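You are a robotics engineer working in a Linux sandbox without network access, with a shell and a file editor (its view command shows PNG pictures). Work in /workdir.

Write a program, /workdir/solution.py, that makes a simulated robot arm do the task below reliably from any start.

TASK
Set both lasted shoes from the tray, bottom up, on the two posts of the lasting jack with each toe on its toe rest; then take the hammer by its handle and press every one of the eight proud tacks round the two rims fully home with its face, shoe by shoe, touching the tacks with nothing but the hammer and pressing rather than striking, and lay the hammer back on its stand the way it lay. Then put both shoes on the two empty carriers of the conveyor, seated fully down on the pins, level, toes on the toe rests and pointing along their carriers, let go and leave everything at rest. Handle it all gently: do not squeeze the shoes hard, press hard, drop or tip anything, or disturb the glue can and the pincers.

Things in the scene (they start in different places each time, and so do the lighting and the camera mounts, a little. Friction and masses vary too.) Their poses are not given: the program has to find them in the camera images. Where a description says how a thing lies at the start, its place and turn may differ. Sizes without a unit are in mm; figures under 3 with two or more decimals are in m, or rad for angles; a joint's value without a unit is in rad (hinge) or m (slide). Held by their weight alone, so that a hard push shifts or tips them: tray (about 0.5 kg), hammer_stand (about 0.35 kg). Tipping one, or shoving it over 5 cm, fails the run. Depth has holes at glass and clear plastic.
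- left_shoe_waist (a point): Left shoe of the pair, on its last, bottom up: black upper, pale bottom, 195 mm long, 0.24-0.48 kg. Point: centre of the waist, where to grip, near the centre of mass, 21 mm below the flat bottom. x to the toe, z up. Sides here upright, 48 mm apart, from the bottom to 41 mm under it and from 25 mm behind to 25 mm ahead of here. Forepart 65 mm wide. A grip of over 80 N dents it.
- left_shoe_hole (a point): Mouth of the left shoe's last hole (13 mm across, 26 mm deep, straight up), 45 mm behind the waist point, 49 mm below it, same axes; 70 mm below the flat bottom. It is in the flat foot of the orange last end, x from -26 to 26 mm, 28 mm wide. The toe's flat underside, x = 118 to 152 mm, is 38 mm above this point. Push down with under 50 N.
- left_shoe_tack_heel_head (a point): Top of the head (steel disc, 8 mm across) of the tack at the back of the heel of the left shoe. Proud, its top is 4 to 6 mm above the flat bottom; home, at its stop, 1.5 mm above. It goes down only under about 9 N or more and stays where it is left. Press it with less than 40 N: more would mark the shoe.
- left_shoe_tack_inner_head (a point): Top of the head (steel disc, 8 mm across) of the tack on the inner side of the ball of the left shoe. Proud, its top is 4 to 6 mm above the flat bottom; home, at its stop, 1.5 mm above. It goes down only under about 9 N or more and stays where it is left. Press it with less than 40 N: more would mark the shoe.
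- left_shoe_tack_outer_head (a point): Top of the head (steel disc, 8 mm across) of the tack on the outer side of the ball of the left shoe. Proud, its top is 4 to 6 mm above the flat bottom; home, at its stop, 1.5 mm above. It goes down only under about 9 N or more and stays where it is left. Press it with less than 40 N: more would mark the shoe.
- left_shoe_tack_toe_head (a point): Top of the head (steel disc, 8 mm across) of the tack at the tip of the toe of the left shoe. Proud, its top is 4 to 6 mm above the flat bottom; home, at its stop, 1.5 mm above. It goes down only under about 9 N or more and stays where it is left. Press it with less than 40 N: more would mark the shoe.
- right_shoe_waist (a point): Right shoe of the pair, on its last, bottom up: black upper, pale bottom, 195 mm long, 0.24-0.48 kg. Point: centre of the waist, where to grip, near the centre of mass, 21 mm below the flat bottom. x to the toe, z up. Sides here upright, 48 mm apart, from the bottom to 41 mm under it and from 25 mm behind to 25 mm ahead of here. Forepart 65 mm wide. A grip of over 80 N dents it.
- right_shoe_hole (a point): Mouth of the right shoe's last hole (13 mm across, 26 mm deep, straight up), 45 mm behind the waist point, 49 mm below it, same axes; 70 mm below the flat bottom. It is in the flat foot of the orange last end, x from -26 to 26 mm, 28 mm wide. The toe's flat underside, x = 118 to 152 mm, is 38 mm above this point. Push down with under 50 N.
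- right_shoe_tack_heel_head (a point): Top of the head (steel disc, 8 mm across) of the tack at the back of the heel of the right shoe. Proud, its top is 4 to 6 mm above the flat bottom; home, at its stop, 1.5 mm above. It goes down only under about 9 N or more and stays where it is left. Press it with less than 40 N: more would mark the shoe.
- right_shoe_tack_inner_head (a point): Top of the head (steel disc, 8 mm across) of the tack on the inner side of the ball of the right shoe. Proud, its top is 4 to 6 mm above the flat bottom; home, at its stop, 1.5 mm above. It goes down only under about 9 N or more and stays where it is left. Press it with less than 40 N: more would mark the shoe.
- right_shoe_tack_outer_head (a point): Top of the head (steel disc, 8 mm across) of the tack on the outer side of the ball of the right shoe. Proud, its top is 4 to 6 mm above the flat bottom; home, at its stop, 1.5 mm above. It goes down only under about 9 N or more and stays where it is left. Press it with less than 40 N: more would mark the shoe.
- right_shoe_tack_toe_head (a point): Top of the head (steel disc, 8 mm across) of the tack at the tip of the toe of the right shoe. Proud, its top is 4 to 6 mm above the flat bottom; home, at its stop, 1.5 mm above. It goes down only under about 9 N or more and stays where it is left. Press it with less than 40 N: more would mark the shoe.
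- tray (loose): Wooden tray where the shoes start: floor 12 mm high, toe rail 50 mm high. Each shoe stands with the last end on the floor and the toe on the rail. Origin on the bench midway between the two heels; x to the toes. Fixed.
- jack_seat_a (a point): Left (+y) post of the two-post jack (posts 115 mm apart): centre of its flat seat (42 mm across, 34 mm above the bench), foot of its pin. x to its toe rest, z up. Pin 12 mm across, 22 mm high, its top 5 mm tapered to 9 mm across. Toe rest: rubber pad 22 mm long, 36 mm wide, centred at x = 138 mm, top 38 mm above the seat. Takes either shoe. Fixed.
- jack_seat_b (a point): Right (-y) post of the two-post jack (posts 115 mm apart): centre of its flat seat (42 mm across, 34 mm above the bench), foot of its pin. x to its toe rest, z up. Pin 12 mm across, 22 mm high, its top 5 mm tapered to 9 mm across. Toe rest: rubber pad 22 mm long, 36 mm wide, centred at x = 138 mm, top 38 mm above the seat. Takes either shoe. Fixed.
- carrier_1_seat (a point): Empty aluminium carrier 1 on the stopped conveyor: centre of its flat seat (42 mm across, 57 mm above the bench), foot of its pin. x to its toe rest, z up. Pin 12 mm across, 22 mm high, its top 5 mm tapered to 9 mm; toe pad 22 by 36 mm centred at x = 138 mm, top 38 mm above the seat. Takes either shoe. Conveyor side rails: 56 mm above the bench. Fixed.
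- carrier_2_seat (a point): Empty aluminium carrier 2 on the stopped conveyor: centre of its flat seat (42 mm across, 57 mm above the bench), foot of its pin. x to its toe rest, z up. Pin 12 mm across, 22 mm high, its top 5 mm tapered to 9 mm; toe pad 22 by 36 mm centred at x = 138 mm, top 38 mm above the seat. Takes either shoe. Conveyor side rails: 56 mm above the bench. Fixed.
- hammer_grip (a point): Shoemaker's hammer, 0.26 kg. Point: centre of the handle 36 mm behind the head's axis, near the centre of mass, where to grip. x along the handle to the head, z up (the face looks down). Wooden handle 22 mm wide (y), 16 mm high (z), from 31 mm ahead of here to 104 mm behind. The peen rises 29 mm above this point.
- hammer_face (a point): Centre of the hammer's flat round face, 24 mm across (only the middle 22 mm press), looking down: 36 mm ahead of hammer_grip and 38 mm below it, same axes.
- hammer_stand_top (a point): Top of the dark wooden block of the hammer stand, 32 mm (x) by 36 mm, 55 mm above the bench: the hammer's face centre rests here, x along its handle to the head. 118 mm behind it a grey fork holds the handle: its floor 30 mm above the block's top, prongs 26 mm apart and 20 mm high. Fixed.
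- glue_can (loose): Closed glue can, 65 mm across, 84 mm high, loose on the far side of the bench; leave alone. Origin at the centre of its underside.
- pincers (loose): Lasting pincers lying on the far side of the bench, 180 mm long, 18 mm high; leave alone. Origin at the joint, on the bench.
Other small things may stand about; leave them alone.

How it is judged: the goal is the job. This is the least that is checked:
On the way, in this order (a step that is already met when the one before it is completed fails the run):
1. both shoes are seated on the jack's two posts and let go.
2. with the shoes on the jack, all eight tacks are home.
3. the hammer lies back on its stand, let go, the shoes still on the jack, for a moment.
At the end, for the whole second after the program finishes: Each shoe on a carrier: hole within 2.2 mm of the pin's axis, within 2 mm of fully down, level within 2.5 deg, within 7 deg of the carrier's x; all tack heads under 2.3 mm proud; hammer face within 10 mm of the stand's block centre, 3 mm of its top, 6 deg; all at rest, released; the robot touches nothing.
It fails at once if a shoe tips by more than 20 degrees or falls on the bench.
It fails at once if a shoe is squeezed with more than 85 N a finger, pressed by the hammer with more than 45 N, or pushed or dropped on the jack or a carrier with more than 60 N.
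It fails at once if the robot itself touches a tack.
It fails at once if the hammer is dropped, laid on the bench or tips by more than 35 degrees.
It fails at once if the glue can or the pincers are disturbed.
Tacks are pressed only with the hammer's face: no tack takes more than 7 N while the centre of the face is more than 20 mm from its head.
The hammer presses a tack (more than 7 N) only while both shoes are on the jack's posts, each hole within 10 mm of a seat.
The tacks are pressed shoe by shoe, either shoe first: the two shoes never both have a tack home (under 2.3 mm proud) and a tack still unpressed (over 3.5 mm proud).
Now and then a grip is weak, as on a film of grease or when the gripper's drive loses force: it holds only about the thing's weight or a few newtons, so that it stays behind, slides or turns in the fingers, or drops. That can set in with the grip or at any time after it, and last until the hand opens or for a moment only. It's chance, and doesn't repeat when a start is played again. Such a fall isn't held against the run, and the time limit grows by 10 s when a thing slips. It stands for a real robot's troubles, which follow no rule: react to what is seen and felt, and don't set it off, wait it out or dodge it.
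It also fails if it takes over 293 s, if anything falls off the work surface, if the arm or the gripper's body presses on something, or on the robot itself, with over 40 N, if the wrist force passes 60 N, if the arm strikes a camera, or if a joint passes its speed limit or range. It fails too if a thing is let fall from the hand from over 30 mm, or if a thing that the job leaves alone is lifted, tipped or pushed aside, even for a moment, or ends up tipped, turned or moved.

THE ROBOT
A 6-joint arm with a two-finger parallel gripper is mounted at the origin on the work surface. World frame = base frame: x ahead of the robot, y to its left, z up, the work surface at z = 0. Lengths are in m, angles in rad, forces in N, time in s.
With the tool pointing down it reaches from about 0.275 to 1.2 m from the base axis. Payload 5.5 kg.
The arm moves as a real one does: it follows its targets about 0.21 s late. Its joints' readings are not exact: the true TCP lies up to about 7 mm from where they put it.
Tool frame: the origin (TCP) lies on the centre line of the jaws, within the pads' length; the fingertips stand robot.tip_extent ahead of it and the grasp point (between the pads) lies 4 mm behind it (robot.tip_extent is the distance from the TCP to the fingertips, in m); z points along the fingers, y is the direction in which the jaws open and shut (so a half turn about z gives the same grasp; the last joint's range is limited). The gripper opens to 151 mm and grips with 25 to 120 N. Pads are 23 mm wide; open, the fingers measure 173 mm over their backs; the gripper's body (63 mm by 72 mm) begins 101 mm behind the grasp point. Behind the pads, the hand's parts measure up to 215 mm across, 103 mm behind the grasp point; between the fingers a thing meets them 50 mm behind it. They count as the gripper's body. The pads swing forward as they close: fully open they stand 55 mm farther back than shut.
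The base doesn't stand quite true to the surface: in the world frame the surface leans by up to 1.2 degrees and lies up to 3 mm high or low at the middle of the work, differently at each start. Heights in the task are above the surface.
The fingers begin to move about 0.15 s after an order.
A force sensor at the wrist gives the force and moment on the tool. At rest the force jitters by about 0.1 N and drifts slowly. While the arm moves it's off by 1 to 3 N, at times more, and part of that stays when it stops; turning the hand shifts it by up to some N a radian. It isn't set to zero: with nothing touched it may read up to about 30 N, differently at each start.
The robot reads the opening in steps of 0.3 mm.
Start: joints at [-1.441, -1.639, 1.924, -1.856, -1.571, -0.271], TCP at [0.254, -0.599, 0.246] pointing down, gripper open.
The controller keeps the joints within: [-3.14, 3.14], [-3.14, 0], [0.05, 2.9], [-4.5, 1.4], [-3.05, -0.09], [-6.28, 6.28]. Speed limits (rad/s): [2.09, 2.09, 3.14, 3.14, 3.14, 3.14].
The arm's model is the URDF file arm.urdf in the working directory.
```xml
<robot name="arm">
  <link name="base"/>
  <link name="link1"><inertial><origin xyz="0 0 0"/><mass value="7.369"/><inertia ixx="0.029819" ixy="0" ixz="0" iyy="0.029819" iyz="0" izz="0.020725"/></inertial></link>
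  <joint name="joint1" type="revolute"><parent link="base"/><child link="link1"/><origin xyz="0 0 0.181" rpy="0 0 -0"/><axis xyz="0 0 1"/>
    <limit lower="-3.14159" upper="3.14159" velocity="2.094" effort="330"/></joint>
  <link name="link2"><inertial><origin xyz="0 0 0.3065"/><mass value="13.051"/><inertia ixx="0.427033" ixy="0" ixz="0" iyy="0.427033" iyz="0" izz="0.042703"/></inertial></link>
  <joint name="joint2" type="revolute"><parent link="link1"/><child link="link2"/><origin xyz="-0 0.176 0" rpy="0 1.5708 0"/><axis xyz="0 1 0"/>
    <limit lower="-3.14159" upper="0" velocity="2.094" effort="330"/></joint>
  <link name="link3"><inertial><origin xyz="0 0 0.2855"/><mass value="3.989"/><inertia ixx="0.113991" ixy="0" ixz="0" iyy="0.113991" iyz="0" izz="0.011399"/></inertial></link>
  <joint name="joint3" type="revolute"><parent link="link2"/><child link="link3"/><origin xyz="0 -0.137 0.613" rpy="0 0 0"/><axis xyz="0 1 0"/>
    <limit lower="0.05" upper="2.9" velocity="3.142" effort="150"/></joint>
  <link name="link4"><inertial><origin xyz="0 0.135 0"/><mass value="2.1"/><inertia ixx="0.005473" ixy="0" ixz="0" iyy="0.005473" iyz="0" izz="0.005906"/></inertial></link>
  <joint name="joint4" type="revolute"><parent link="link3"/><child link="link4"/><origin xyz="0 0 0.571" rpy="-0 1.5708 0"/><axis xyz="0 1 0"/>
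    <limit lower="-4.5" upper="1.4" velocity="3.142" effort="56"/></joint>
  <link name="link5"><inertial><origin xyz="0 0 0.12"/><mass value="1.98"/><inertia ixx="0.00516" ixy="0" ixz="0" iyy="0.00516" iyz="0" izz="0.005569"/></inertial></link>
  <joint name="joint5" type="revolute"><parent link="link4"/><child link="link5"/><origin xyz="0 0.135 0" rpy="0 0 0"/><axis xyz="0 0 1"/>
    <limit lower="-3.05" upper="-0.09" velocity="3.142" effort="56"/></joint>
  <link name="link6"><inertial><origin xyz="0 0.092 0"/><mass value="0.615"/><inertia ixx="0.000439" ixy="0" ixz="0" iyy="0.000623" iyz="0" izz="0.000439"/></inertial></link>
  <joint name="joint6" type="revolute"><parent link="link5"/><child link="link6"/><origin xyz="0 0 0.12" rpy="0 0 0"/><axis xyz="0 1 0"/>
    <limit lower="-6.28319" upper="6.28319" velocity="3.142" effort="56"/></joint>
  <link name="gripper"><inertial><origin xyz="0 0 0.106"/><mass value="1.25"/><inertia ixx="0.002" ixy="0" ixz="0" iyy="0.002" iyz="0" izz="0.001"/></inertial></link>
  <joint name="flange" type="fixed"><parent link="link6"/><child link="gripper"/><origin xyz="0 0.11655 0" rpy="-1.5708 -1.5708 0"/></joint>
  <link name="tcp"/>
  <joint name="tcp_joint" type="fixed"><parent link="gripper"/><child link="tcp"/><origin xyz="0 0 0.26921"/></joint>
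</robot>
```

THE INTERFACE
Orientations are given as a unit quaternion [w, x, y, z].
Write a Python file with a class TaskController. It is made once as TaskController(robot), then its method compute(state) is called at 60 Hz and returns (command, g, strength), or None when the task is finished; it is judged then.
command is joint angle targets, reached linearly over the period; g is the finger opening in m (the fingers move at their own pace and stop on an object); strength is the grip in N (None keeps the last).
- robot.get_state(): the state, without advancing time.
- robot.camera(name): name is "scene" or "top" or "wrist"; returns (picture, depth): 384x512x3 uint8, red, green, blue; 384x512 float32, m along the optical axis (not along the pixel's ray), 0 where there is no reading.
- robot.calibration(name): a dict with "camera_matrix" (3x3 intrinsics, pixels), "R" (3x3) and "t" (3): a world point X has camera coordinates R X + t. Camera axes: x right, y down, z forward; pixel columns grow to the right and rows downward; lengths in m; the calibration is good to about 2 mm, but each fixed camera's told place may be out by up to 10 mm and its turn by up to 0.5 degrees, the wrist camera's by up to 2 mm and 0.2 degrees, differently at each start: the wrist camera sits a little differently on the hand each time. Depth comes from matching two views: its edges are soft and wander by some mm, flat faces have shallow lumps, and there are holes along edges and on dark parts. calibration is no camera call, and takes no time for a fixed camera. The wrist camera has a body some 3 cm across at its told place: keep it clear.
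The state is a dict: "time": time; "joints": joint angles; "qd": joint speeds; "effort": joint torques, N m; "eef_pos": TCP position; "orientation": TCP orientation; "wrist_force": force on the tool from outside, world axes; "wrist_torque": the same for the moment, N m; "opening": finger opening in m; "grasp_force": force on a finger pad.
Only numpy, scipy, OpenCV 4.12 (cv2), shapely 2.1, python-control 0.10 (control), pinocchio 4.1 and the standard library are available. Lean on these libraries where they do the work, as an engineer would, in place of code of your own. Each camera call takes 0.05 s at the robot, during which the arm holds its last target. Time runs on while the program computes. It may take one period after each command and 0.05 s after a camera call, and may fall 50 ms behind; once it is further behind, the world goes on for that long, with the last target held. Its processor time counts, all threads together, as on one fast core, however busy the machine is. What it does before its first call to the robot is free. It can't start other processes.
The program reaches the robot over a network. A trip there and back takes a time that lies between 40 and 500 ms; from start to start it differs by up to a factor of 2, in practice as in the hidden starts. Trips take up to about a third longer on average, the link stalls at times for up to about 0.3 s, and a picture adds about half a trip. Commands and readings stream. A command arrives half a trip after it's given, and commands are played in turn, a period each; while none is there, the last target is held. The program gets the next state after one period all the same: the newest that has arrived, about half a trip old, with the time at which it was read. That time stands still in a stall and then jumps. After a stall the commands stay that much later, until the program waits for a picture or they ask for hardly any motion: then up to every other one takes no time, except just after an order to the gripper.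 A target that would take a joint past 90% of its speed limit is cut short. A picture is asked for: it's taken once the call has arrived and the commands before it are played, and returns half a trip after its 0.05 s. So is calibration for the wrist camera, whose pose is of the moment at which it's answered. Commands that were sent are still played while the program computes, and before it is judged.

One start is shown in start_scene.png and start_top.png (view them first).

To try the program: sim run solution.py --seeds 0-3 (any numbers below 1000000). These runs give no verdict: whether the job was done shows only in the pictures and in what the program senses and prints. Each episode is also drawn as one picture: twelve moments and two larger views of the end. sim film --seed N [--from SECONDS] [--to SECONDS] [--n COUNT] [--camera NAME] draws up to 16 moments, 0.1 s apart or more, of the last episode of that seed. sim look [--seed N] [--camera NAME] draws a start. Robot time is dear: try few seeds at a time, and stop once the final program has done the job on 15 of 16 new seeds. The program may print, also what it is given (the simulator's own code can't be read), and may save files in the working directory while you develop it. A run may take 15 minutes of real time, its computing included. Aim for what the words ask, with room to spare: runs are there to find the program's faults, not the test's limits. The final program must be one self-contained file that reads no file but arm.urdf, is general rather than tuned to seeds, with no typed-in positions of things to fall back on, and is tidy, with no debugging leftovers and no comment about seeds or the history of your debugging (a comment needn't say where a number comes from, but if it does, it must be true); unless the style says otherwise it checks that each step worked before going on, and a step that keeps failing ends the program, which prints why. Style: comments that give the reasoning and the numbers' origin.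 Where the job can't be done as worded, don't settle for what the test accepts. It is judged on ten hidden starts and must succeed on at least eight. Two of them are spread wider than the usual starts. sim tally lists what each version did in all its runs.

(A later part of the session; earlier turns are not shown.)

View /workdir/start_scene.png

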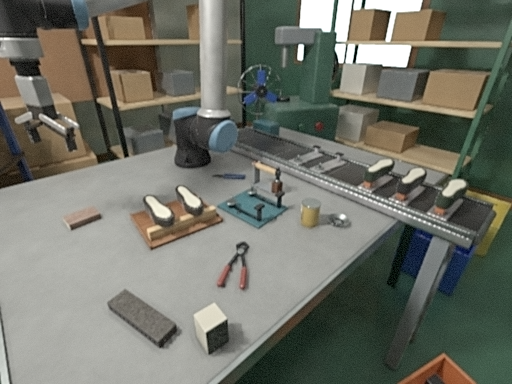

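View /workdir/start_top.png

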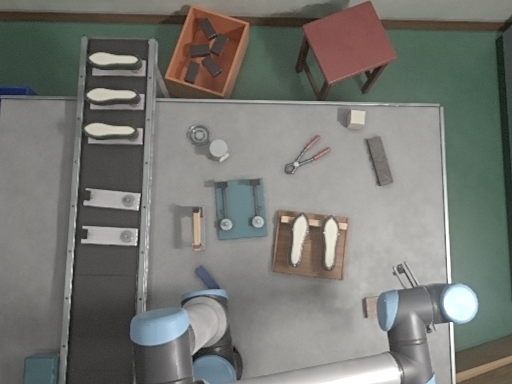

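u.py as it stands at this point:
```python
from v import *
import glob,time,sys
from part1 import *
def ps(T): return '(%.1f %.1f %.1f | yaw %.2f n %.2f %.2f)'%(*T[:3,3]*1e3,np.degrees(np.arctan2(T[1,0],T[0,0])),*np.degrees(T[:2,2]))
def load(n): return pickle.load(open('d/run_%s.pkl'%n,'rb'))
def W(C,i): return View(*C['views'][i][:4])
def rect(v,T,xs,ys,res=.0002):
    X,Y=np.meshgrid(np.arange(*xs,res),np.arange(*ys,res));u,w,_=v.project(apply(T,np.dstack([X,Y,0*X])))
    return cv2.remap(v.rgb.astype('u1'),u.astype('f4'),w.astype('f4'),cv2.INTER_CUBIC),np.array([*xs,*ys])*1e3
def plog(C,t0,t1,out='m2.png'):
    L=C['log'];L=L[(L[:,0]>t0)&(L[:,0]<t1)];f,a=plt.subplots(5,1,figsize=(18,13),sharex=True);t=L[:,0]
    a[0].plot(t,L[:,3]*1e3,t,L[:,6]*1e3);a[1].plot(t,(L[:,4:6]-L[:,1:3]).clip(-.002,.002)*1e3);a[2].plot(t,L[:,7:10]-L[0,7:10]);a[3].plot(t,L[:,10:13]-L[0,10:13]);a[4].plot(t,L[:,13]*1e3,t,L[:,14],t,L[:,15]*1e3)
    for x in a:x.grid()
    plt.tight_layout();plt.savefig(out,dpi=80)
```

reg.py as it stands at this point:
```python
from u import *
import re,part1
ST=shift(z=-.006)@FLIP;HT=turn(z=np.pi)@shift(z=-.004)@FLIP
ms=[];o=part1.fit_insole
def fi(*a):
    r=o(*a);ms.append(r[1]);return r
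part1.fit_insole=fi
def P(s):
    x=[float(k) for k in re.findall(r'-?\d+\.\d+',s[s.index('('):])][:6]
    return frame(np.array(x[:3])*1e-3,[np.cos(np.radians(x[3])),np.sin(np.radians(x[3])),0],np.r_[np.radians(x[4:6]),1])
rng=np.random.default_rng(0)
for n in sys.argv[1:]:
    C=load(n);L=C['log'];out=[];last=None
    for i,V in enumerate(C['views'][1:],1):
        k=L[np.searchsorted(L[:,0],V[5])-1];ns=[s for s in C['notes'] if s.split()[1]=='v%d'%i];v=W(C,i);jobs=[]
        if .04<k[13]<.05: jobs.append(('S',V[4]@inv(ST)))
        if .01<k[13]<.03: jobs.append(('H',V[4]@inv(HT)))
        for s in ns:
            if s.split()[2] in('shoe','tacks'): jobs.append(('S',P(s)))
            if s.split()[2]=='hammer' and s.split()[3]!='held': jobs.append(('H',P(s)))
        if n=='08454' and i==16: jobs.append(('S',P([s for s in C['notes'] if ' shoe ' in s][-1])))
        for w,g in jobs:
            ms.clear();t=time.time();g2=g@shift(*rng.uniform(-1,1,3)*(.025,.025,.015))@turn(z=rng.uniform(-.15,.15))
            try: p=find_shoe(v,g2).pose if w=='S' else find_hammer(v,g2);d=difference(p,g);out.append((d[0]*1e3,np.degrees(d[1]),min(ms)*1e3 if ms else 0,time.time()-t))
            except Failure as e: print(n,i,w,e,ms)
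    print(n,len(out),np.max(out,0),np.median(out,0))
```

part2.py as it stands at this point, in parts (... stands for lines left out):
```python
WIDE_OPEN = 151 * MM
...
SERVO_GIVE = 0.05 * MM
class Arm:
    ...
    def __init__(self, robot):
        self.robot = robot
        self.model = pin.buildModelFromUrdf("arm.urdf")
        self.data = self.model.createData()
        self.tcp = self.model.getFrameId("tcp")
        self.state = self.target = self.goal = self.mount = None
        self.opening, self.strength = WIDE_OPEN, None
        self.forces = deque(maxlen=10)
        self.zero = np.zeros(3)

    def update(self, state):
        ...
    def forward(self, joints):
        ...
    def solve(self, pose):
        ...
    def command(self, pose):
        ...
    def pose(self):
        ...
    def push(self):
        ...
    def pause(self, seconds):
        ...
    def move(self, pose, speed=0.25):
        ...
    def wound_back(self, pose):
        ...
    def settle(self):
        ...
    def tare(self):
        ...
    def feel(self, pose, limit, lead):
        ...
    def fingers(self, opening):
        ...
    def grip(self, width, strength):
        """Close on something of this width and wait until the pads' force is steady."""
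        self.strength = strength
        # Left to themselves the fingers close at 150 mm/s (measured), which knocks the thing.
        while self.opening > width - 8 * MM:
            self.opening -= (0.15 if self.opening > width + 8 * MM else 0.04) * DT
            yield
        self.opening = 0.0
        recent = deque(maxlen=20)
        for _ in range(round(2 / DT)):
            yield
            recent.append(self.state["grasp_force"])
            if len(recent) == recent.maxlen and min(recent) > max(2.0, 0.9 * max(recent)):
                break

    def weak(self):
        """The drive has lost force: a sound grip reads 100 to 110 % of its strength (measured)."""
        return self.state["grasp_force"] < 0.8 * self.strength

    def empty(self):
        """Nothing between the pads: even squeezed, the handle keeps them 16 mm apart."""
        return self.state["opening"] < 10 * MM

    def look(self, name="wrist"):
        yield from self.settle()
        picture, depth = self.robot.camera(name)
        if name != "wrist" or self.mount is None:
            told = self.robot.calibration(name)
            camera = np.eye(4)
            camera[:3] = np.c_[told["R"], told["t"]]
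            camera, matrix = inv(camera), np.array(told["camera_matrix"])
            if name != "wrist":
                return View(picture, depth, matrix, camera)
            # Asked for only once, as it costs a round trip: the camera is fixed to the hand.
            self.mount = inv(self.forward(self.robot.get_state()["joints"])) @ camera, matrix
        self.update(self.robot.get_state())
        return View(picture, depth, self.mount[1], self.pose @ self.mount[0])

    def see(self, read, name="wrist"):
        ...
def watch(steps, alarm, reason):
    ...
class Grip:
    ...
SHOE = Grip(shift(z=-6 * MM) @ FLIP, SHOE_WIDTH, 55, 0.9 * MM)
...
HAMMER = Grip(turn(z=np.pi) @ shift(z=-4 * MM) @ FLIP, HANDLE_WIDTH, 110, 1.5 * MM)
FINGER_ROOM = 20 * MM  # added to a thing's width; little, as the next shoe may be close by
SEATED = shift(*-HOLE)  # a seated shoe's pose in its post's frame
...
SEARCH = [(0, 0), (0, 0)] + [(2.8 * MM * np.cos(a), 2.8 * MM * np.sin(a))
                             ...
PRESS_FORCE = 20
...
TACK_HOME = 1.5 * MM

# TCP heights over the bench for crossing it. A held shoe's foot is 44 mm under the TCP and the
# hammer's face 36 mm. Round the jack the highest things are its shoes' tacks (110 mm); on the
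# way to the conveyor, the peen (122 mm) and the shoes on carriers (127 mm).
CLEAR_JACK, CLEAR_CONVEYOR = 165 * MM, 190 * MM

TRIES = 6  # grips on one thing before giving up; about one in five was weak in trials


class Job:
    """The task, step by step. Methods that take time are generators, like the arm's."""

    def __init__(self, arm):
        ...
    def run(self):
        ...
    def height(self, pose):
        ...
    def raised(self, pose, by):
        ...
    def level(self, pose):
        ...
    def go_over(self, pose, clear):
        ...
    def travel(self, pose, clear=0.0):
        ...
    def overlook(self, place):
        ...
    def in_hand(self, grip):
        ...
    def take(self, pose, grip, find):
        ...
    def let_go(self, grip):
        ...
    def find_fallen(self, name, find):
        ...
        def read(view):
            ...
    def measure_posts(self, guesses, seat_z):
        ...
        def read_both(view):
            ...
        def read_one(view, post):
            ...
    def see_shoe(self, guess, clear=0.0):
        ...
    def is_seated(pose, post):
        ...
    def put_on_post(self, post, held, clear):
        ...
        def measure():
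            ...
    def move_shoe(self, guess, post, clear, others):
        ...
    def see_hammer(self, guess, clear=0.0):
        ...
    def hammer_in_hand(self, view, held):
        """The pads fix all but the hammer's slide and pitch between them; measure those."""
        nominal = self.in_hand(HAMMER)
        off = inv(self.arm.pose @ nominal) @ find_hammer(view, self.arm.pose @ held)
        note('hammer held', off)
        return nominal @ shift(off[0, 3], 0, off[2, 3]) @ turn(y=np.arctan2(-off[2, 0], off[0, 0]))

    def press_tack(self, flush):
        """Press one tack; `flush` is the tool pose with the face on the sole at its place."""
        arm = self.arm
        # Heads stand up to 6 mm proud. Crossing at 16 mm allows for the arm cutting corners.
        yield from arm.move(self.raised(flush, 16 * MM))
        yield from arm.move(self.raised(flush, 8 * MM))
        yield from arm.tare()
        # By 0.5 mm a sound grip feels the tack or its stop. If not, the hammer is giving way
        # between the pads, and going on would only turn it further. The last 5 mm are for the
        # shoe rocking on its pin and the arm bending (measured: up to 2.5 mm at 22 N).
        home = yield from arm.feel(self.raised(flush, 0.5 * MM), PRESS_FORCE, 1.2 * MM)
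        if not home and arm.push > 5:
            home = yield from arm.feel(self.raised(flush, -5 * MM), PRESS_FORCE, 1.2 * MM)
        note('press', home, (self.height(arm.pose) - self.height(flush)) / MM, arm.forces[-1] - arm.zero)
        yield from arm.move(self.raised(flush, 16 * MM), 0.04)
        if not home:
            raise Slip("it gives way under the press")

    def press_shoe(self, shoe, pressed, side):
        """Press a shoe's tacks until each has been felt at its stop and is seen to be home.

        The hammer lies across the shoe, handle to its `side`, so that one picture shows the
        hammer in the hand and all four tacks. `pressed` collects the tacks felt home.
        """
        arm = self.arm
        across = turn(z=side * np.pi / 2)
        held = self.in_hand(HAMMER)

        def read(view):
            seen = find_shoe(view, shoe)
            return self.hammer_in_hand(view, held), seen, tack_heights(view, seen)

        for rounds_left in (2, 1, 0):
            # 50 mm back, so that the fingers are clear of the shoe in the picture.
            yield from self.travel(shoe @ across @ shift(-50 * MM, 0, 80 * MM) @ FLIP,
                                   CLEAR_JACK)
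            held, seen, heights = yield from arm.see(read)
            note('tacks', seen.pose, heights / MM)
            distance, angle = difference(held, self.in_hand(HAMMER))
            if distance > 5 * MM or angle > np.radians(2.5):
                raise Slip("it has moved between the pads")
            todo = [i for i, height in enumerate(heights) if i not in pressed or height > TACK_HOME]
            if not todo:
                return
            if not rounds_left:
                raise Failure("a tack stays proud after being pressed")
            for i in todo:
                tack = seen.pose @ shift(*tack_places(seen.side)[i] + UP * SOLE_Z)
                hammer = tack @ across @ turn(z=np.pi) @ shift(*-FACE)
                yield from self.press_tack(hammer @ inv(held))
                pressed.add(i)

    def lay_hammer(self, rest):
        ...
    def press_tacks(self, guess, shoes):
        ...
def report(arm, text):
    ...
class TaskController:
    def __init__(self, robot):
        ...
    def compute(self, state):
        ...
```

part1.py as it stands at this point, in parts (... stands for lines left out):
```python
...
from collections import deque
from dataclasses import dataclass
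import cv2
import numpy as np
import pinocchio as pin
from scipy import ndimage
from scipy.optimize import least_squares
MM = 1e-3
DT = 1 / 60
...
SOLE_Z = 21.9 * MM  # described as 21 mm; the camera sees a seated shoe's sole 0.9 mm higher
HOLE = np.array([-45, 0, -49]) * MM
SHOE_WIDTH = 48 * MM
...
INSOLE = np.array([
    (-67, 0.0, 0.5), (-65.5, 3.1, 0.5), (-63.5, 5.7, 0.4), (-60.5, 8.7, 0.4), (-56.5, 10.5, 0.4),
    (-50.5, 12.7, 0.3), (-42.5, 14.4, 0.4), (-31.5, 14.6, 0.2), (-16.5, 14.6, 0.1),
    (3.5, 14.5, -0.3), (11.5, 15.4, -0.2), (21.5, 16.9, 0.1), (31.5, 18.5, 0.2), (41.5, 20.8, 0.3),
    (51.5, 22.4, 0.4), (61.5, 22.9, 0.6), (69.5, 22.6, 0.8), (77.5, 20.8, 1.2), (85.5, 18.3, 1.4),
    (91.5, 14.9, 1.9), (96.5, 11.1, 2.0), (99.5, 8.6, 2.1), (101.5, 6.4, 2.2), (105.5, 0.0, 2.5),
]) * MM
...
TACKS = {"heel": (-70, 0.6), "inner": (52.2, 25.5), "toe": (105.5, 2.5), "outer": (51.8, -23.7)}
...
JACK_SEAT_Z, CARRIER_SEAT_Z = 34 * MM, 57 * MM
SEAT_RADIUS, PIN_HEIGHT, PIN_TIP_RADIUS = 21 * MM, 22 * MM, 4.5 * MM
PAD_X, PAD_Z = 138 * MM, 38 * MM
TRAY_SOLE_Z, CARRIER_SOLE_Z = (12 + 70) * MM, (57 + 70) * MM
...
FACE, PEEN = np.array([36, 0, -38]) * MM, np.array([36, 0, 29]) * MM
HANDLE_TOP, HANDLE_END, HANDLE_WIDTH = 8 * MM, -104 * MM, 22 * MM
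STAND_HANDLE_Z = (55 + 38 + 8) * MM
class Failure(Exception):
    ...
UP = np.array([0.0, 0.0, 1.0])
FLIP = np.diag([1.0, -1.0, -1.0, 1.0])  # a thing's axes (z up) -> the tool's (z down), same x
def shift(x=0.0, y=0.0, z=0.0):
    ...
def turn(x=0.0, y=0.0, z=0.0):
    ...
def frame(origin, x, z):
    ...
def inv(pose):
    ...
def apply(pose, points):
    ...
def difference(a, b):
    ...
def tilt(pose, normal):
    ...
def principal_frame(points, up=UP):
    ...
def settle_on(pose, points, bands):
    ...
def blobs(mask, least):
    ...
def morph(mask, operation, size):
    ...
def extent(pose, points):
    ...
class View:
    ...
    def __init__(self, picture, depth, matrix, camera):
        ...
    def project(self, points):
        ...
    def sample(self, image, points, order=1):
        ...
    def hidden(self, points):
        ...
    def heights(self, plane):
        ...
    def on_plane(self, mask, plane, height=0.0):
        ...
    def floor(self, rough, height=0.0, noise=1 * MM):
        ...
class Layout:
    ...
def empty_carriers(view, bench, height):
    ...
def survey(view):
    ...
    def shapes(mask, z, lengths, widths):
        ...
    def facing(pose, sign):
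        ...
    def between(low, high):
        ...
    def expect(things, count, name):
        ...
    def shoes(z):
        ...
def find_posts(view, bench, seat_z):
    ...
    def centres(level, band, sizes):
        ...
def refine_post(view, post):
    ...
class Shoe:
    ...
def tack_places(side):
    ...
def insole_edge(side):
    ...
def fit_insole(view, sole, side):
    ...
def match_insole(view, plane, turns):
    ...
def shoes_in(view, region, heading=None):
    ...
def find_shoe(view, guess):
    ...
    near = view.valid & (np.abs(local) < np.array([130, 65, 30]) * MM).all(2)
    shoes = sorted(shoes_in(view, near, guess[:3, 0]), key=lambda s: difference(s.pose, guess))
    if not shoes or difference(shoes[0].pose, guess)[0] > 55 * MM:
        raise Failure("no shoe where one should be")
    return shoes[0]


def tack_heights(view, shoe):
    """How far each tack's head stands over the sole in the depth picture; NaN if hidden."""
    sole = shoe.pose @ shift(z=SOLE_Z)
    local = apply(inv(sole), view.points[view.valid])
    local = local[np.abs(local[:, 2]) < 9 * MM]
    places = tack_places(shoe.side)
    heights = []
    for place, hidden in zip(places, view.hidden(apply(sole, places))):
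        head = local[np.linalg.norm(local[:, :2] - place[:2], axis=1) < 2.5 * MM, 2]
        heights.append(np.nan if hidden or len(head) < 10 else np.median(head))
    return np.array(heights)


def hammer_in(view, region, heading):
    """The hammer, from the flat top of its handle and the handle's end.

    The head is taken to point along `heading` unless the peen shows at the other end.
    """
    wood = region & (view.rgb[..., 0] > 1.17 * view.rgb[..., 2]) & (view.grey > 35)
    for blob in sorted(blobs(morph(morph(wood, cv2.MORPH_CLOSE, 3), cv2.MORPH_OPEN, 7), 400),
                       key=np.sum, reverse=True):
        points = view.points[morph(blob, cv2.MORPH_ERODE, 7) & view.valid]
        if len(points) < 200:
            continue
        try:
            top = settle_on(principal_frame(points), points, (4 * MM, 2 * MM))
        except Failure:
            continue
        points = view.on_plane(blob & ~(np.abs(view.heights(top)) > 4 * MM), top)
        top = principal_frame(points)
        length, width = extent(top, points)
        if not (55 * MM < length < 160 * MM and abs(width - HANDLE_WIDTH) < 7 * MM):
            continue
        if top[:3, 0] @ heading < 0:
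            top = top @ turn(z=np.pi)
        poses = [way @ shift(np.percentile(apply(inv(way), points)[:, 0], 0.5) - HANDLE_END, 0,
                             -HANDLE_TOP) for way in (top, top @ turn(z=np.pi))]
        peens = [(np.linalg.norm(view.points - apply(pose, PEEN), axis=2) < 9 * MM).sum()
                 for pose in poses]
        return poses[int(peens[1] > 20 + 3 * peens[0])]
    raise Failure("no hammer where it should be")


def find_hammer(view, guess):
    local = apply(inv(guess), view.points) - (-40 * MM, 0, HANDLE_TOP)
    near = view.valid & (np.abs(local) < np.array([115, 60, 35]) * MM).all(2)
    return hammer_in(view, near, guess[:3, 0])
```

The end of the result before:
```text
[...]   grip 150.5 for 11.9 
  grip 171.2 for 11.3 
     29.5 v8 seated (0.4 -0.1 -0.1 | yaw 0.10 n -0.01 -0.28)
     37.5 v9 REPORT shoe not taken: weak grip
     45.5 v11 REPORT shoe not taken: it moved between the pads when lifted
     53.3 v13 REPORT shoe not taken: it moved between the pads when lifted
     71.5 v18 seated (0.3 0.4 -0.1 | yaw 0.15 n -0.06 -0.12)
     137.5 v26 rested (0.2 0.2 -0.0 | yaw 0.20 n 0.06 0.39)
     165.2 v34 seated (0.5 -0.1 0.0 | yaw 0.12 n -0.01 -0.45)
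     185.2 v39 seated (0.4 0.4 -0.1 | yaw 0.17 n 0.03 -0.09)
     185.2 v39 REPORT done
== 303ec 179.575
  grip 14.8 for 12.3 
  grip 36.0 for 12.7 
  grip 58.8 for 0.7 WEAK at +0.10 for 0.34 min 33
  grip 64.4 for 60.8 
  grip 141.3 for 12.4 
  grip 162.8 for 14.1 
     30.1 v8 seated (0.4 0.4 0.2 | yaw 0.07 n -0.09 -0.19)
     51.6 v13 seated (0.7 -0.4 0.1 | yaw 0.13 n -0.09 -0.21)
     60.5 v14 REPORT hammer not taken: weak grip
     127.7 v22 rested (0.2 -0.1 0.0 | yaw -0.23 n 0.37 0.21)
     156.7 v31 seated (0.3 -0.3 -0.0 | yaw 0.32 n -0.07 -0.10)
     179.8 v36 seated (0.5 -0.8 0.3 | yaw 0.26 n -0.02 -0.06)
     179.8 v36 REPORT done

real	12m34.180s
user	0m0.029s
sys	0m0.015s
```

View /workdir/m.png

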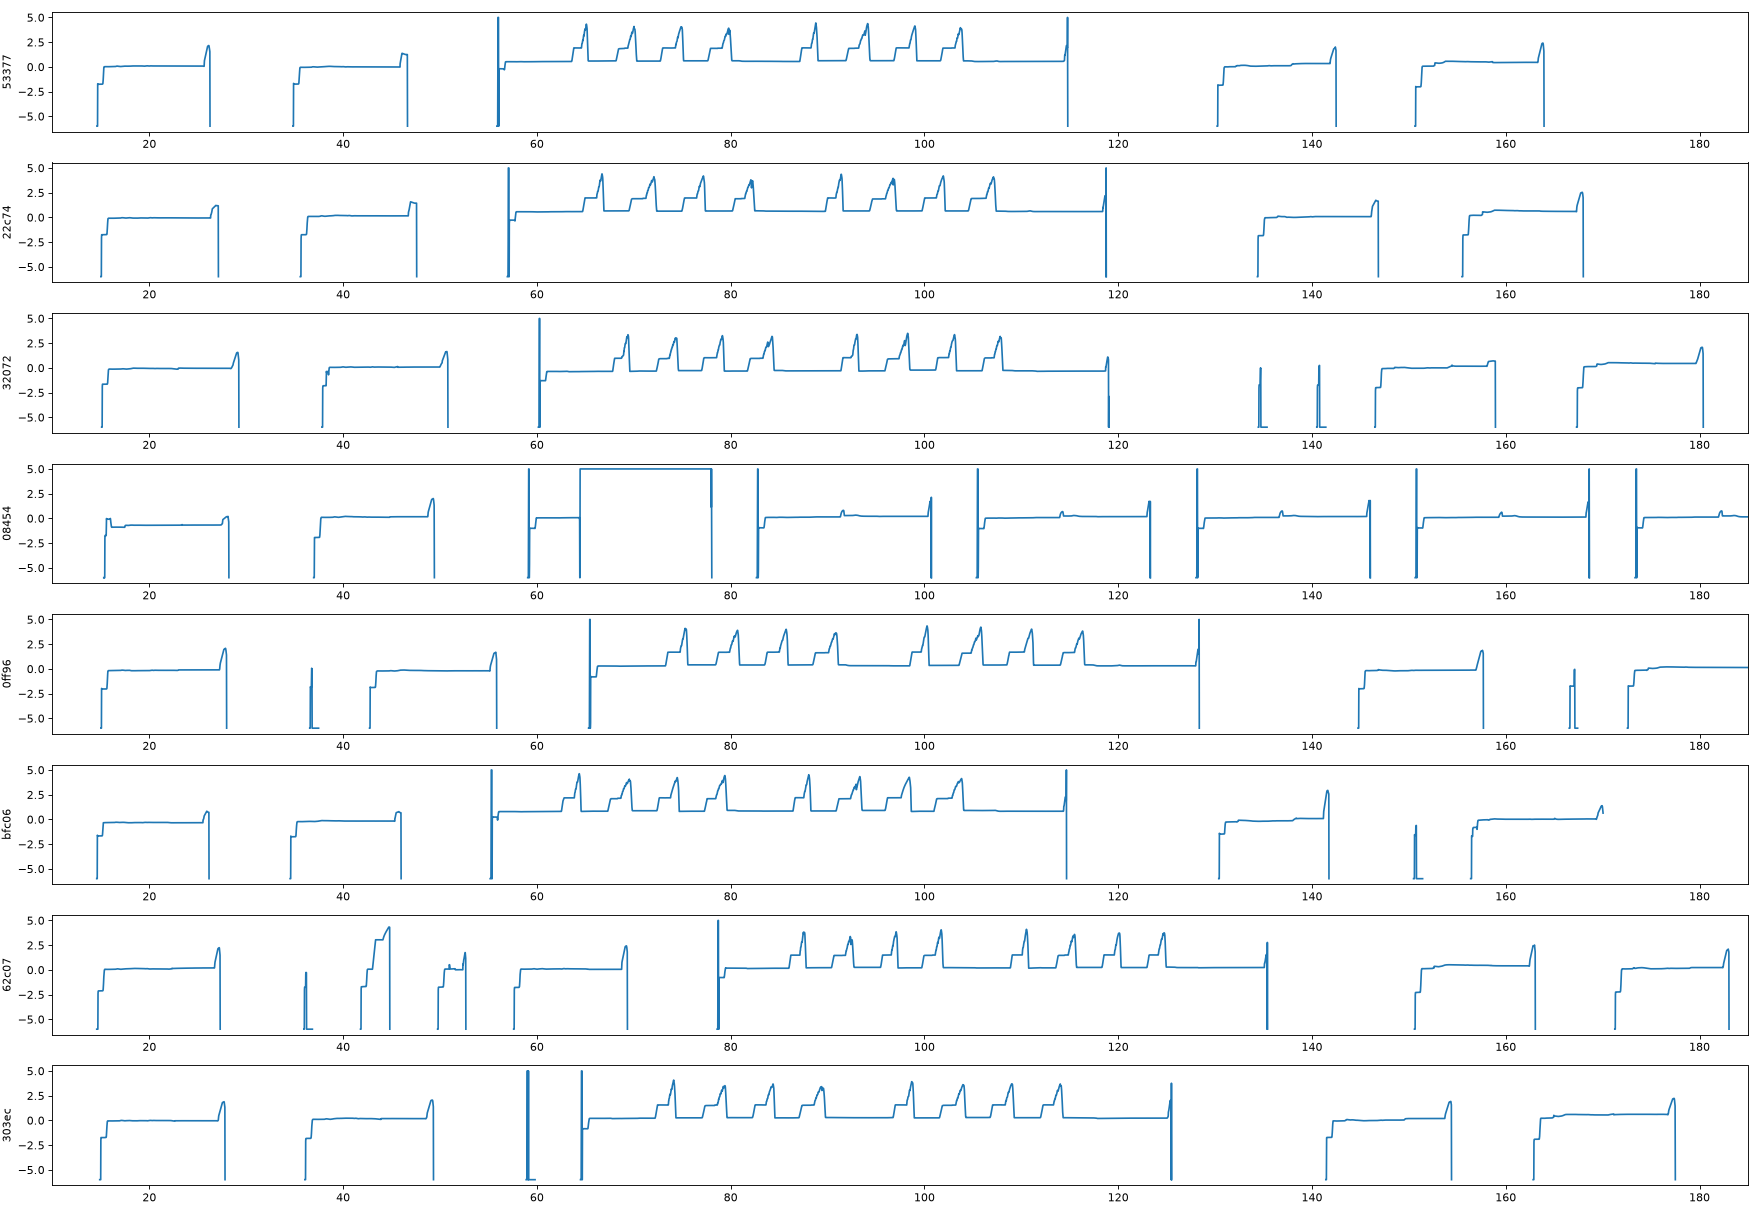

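```bash
cd /workdir; sed -n '/hammer/,$p' d/run_08454.txt | head -32; grep -h "held (" d/run_62c07.txt | head -8; python -c "
from u import *
plog(load('08454'),62,94)"; grep -h ' press ' d/run_{53377,22c74,32072,0ff96,bfc06,62c07,303ec}.txt | awk '{print $5}' | sort -n | sed -n '1p;$p'
```

View /workdir/m2.png

```text
56.6 v14 hammer (585.1 183.3 100.5 | yaw 0.54 n -0.16 0.07)
59.5 v14 grip 0.0168 111.9955 [-2.75 -0.32 13.85]
60.7 v15 held (-0.3 -1.0 0.0 | yaw -0.46 n 0.25 0.75) [-0.47 -0.12 -2.62]
64.0 v16 hammer held (-0.3 -0.5 0.1 | yaw -0.31 n 0.18 0.43)
64.0 v16 tacks (651.3 24.9 87.7 | yaw -1.49 n -0.34 -0.89) [2.67 2.81 4.28 3.93]
68.9 v16 press False 9.2282 [ 0.06  0.05 -0.01]
69.1 v16 REPORT hammer not held: it gives way under the press
71.8 v17 hammer held (-0.2 -0.5 -9.4 | yaw -0.18 n 0.61 0.55)
77.7 v17 lay -0.3984 [-1.08  0.37  4.59]
80.2 v18 hammer (585.3 182.8 100.5 | yaw 0.31 n -0.21 0.21)
80.2 v18 rested (0.2 -0.5 -0.0 | yaw -0.23 n 0.19 1.17)
83.2 v18 grip 0.0168 112.0482 [-2.71 -0.42 13.94]
84.4 v19 held (-0.4 -0.9 0.0 | yaw -0.56 n 0.01 -0.14) [ 0.05  0.32 -2.63]
87.7 v20 hammer held (-0.4 -0.3 0.0 | yaw -0.09 n -0.00 -0.36)
87.7 v20 tacks (651.3 25.5 87.7 | yaw -0.69 n -0.33 -1.09) [0.   3.52 4.06 3.72]
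91.4 v20 press False 0.8234 [-0.77 -0.11  3.16]
91.8 v20 REPORT hammer not held: it gives way under the press
94.6 v21 hammer held (-0.4 -0.8 0.1 | yaw -0.50 n 0.00 -0.39)
100.4 v21 lay -0.0845 [-0.86 -0.33  3.75]
102.9 v22 hammer (584.6 183.1 100.4 | yaw 0.85 n -0.18 -0.04)
102.9 v22 rested (-0.5 -0.2 -0.1 | yaw 0.31 n 0.22 0.92)
105.9 v22 grip 0.0168 111.9714 [-2.85 -0.46 14.05]
107.1 v23 held (0.2 -0.8 0.1 | yaw -0.32 n 0.02 -0.06) [-0.05  0.08 -2.6 ]
110.4 v24 hammer held (0.2 -0.5 0.1 | yaw -0.12 n -0.03 -0.19)
110.4 v24 tacks (651.4 25.4 87.7 | yaw -0.66 n -0.31 -0.96) [0.12 3.01 3.93 3.48]
114.0 v24 press False 0.8085 [-0.45 -0.15  3.14]
114.4 v24 REPORT hammer not held: it gives way under the press
117.2 v25 hammer held (0.2 -0.7 0.1 | yaw -0.32 n -0.01 -0.12)
123.0 v25 lay -0.1330 [-0.85 -0.31  3.89]
125.6 v26 hammer (584.9 183.1 100.5 | yaw 1.03 n -0.20 -0.14)
125.6 v26 rested (-0.3 -0.3 -0.0 | yaw 0.49 n 0.20 0.82)
128.5 v26 grip 0.0168 111.9897 [-2.57 -0.28 13.81]
16.1 v5 held (-0.4 1.1 -0.2 | yaw 0.39 n 0.10 -0.18) [-0.25 -0.16 -4.81]
19.1 v6 held (-0.3 -0.1 -0.3 | yaw 0.46 n 0.04 -0.10)
27.0 v7 held (-0.3 -0.2 -0.2 | yaw 0.52 n 0.02 -0.09)
43.2 v11 held (-0.7 -0.3 -2.2 | yaw -0.79 n 1.91 -0.59) [ 0.05  0.18 -4.83]
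51.2 v13 held (-1.2 -0.4 -2.6 | yaw -0.78 n 3.45 -0.16) [-0.11 -0.13 -4.78]
59.1 v15 held (-0.3 -0.6 -0.1 | yaw -0.12 n -0.05 0.27) [ 0.15  0.14 -4.87]
62.1 v16 held (-0.3 -0.7 -0.1 | yaw -0.05 n -0.07 0.21)
69.0 v17 held (-0.3 -0.7 -0.1 | yaw -0.06 n -0.15 0.32)
-2.4542
0.4815
```

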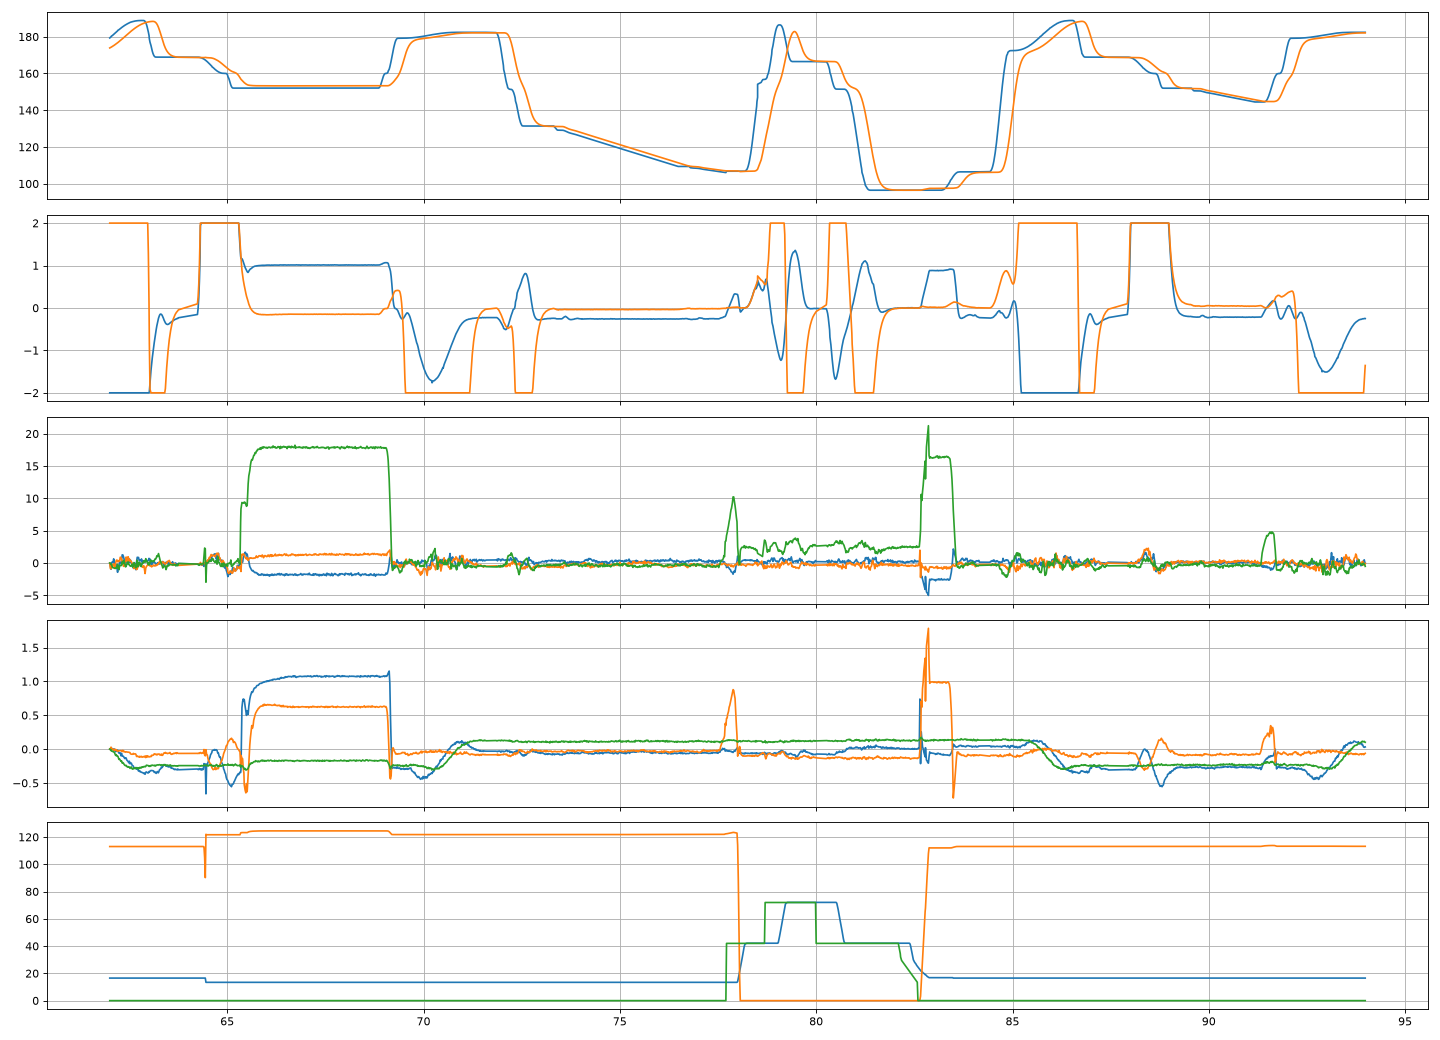

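```bash
cd /workdir; python - <<'E'
s=open('part2.py').read()
a=s.index("    def press_tack(self"); b=s.index("    def press_shoe")
s=s[:a]+'''    def press_tack(self, flush, proud):
        """Press a tack seen `proud` over the sole; at `flush` the face would lie on the sole."""
        arm = self.arm
        # Heads stand up to 6 mm proud. Crossing at 16 mm allows for the arm cutting corners.
        yield from arm.move(self.raised(flush, 16 * MM))
        yield from arm.tare()
        # The first, quicker stretch should meet nothing, unless the hammer has slid down.
        if (yield from arm.feel(self.raised(flush, 7 * MM), 4, 2.5 * MM)):
            raise Slip("its face touches too early")
        # 2.5 mm past the head a sound grip feels the tack or its stop. If not, the hammer is
        # giving way between the pads, and going on would only turn it further. The last stretch
        # is for the shoe rocking on its pin and the arm bending (measured: up to 2.5 mm).
        home = yield from arm.feel(self.raised(flush, proud - 2.5 * MM), PRESS_FORCE, 1.2 * MM)
        note('met', proud / MM, arm.push)
        if not home and arm.push > 4:
            home = yield from arm.feel(self.raised(flush, -6 * MM), PRESS_FORCE, 1.2 * MM)
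        note('press', home, (self.height(arm.pose) - self.height(flush)) / MM, arm.forces[-1] - arm.zero)
        yield from arm.move(self.raised(flush, 16 * MM), 0.04)
        if not home:
            raise Slip("it gives way under the press")

'''+s[b:]
s=s.replace("yield from self.press_tack(hammer @ inv(held))","yield from self.press_tack(hammer @ inv(held), np.clip(heights[i], 0, 4 * MM))")
s=s.replace('''            return self.hammer_in_hand(view, held), seen, tack_heights(view, seen)
''','''            return self.hammer_in_hand(view, held), seen, tack_heights(view, seen)
''')
a=s.index("    def weak(self)"); b=s.index("    def look(self")
s=s[:a]+'''    def weak(self):
        """The drive has lost force, or the thing has slid so that the pads sink further into it.

        Measured: a sound grip reads 95 to 110 % of its strength, and its opening stays put.
        """
        return (self.state["grasp_force"] < 0.85 * self.strength
                or abs(self.state["opening"] - self.gripped) > 1 * MM)

    def empty(self):
        """Nothing between the pads: even half out of them the handle keeps them 13 mm apart."""
        return self.state["opening"] < 5 * MM

'''+s[b:]
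s=s.replace('''min(recent) > max(2.0, 0.9 * max(recent)):
                break
''','''min(recent) > max(2.0, 0.9 * max(recent)):
                break
        self.gripped = self.state["opening"]
''').replace("self.opening, self.strength = WIDE_OPEN, None","self.opening, self.strength, self.gripped = WIDE_OPEN, None, None")
s=s.replace("TRIES = 6  # grips on one thing before giving up; about one in five was weak in trials","TRIES = 7  # grips on one thing before giving up")
open('part2.py','w').write(s)
s=open('part1.py').read()
a=s.index("def tack_heights"); b=s.index("def hammer_in(")
s=s[:a]+'''def tack_heights(view, shoe):
    """How far each tack's head stands over the sole in the depth picture."""
    sole = shoe.pose @ shift(z=SOLE_Z)
    local = apply(inv(sole), view.points[view.valid])
    local = local[np.abs(local[:, 2]) < 9 * MM]
    heads = [local[np.linalg.norm(local[:, :2] - place[:2], axis=1) < 2.5 * MM, 2]
             for place in tack_places(shoe.side)]
    if min(len(head) for head in heads) < 5:
        raise Failure("a tack is not to be seen")
    return np.array([np.median(head) for head in heads])


'''+s[b:]
s=s.replace('''    local = apply(inv(guess), view.points) - (-40 * MM, 0, HANDLE_TOP)
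    near = view.valid & (np.abs(local) < np.array([115, 60, 35]) * MM).all(2)
''','''    """The hammer near a guess. The height allowed grows towards the handle's end, which moves
    most if the hammer has turned in the hand."""
    x, y, z = np.moveaxis(apply(inv(guess), view.points) - UP * HANDLE_TOP, 2, 0) / MM
    near = view.valid & (np.abs(x + 40) < 115) & (np.abs(y) < 60) & (
        np.abs(z) < np.clip(-0.55 * x, 35, 55))
''')
open('part1.py','w').write(s)
E
cat > tk.py <<'E'
from u import *
import re
from reg import P
cnt=[];H=[]
for n in ('53377','22c74','32072','0ff96','bfc06','62c07','303ec','08454'):
    C=load(n)
    for s in C['notes']:
        if s.split()[2]=='tacks':
            v=W(C,int(s.split()[1][1:]));sh=find_shoe(v,P(s)@shift(z=0));L=apply(inv(sh.pose@shift(z=SOLE_Z)),v.points[v.valid]);L=L[np.abs(L[:,2])<.009]
            cnt.append([(np.linalg.norm(L[:,:2]-p[:2],axis=1)<.0025).sum() for p in tack_places(sh.side)]);H.append(tack_heights(v,sh)*1e3)
print(np.min(cnt,0),np.median(cnt,0));print(np.sort(np.ravel(H)).round(1))
E
python tk.py; python reg.py 53377 08454 62c07 303ec
mk(){ cat part1.py part2.py dbg.py > $1; cat >> $1 <<E

_T2 = TaskController
class TaskController(_T2):
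    n = 0; t0 = None; was = False; done = False
    def compute(self, st):
        r = super().compute(st)
        if r is None: return r
        k = sum(' held (' in s and 'hammer' not in s for s in _C['notes'])
        key = [s for s in _C['notes'] if $2]
        if self.t0 is None and key: self.t0 = st['time'] + $3
        if self.t0 and self.t0 < st['time'] < self.t0 + .35: return r[0], $4, r[2]
        if self.t0 and st['time'] > self.t0 + 45: self.steps = iter(())
        return r
E
}
mk dropa.py "' held (' in s" 0.45 0.051; mk dropb.py "' held (' in s" 1.5 0.051; mk dropc.py "' held (' in s" 2.6 0.051; mk dropd.py "' press ' in s" 0.9 0.025
for d in a b c d; do sim run drop$d.py --seeds 2$(echo $d | tr abcd 0123) > drop$d.out 2>&1 & done; wait; cat drop?.out
```

```text
[27 23 30 25] [30.  34.5 34.  32. ]
[-0.4 -0.1 -0.1 -0.1 -0.  -0.   0.   0.   0.1  0.1  0.1  0.1  0.1  0.2  0.2  0.2  0.2  0.2  0.2  0.2  0.3  0.3  0.3  0.3  0.3  0.3  0.3  0.3  0.3  0.3  0.4
  0.4  0.4  0.4  0.4  0.4  0.4  0.4  0.4  0.4  0.4  0.5  0.5  0.5  0.5  0.5  0.5  0.5  0.5  0.6  0.6  0.6  0.6  0.6  0.6  0.7  0.7  0.7  0.7  0.7  0.9  2.6
  2.6  2.7  2.8  2.9  2.9  2.9  2.9  2.9  2.9  3.   3.   3.   3.   3.1  3.1  3.2  3.2  3.2  3.3  3.3  3.3  3.4  3.4  3.5  3.5  3.5  3.5  3.5  3.6  3.6  3.6
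  3.6  3.6  3.7  3.7  3.7  3.7  3.7  3.7  3.7  3.7  3.7  3.7  3.8  3.8  3.9  3.9  3.9  4.   4.   4.   4.1  4.1  4.1  4.1  4.1  4.1  4.2  4.2  4.2  4.3  4.3
  4.3  4.4  4.4  4.4  4.4  4.4  4.5  4.5  4.6  4.7  4.8  4.9]
53377 32 [1.8256 0.5201 0.177  0.1942] [1.4632 0.1932 0.1197 0.1008]
08454 16 S no shoe where one should be []
08454 41 [10.9338  1.048   0.2359  0.2186] [1.4156 0.2445 0.     0.0266]
62c07 37 [3.8106 3.5362 0.1692 0.3296] [1.0767 0.1685 0.103  0.1002]
303ec 33 [1.8931 0.5553 0.1995 0.2576] [1.3364 0.1509 0.1017 0.106 ]
seed 20: ran (62.86 s, 2.58 s of it while the program computed)
  peaks (forces smoothed over 0.04 s; joint_speed as a share of its limit): {'wrist_N': 19.68, 'joint_speed': 0.44}
  printed:
    17.3 s: shoe lost: it fell
    22.5 s: shoe not seated
    61.5 s: done
    d/run_63228
seed 20 drawn, picture: /workdir/pics/film_72_20.png
1 run
seed 21: ran (30.92 s, 2.99 s of it while the program computed)
  peaks (forces smoothed over 0.04 s; joint_speed as a share of its limit): {'wrist_N': 8.14, 'joint_speed': 0.42}
  printed:
    17.0 s: shoe not taken: weak grip
    25.0 s: shoe lost: it fell
    29.1 s: stopped: the shoe fell and does not lie so that it can be taken again
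    d/run_7b3de
seed 21 drawn, picture: /workdir/pics/film_71_21.png
1 run
seed 22: ran (25.36 s, 2.69 s of it while the program computed)
  peaks (forces smoothed over 0.04 s; joint_speed as a share of its limit): {'wrist_N': 9.29, 'joint_speed': 0.41}
  printed:
    19.3 s: shoe lost: it fell
    23.5 s: stopped: the shoe fell and does not lie so that it can be taken again
    d/run_03eba
seed 22 drawn, picture: /workdir/pics/film_70_22.png
1 run
seed 23: ran (75.28 s, 2.68 s of it while the program computed)
  peaks (forces smoothed over 0.04 s; joint_speed as a share of its limit): {'wrist_N': 26.04, 'joint_speed': 0.64}
  printed:
    70.1 s: hammer not held: weak grip
    70.6 s: hammer lost: it fell
    73.9 s: stopped: no hammer where it should be
    d/run_f7784
seed 23 drawn, picture: /workdir/pics/film_69_23.png
1 run
```

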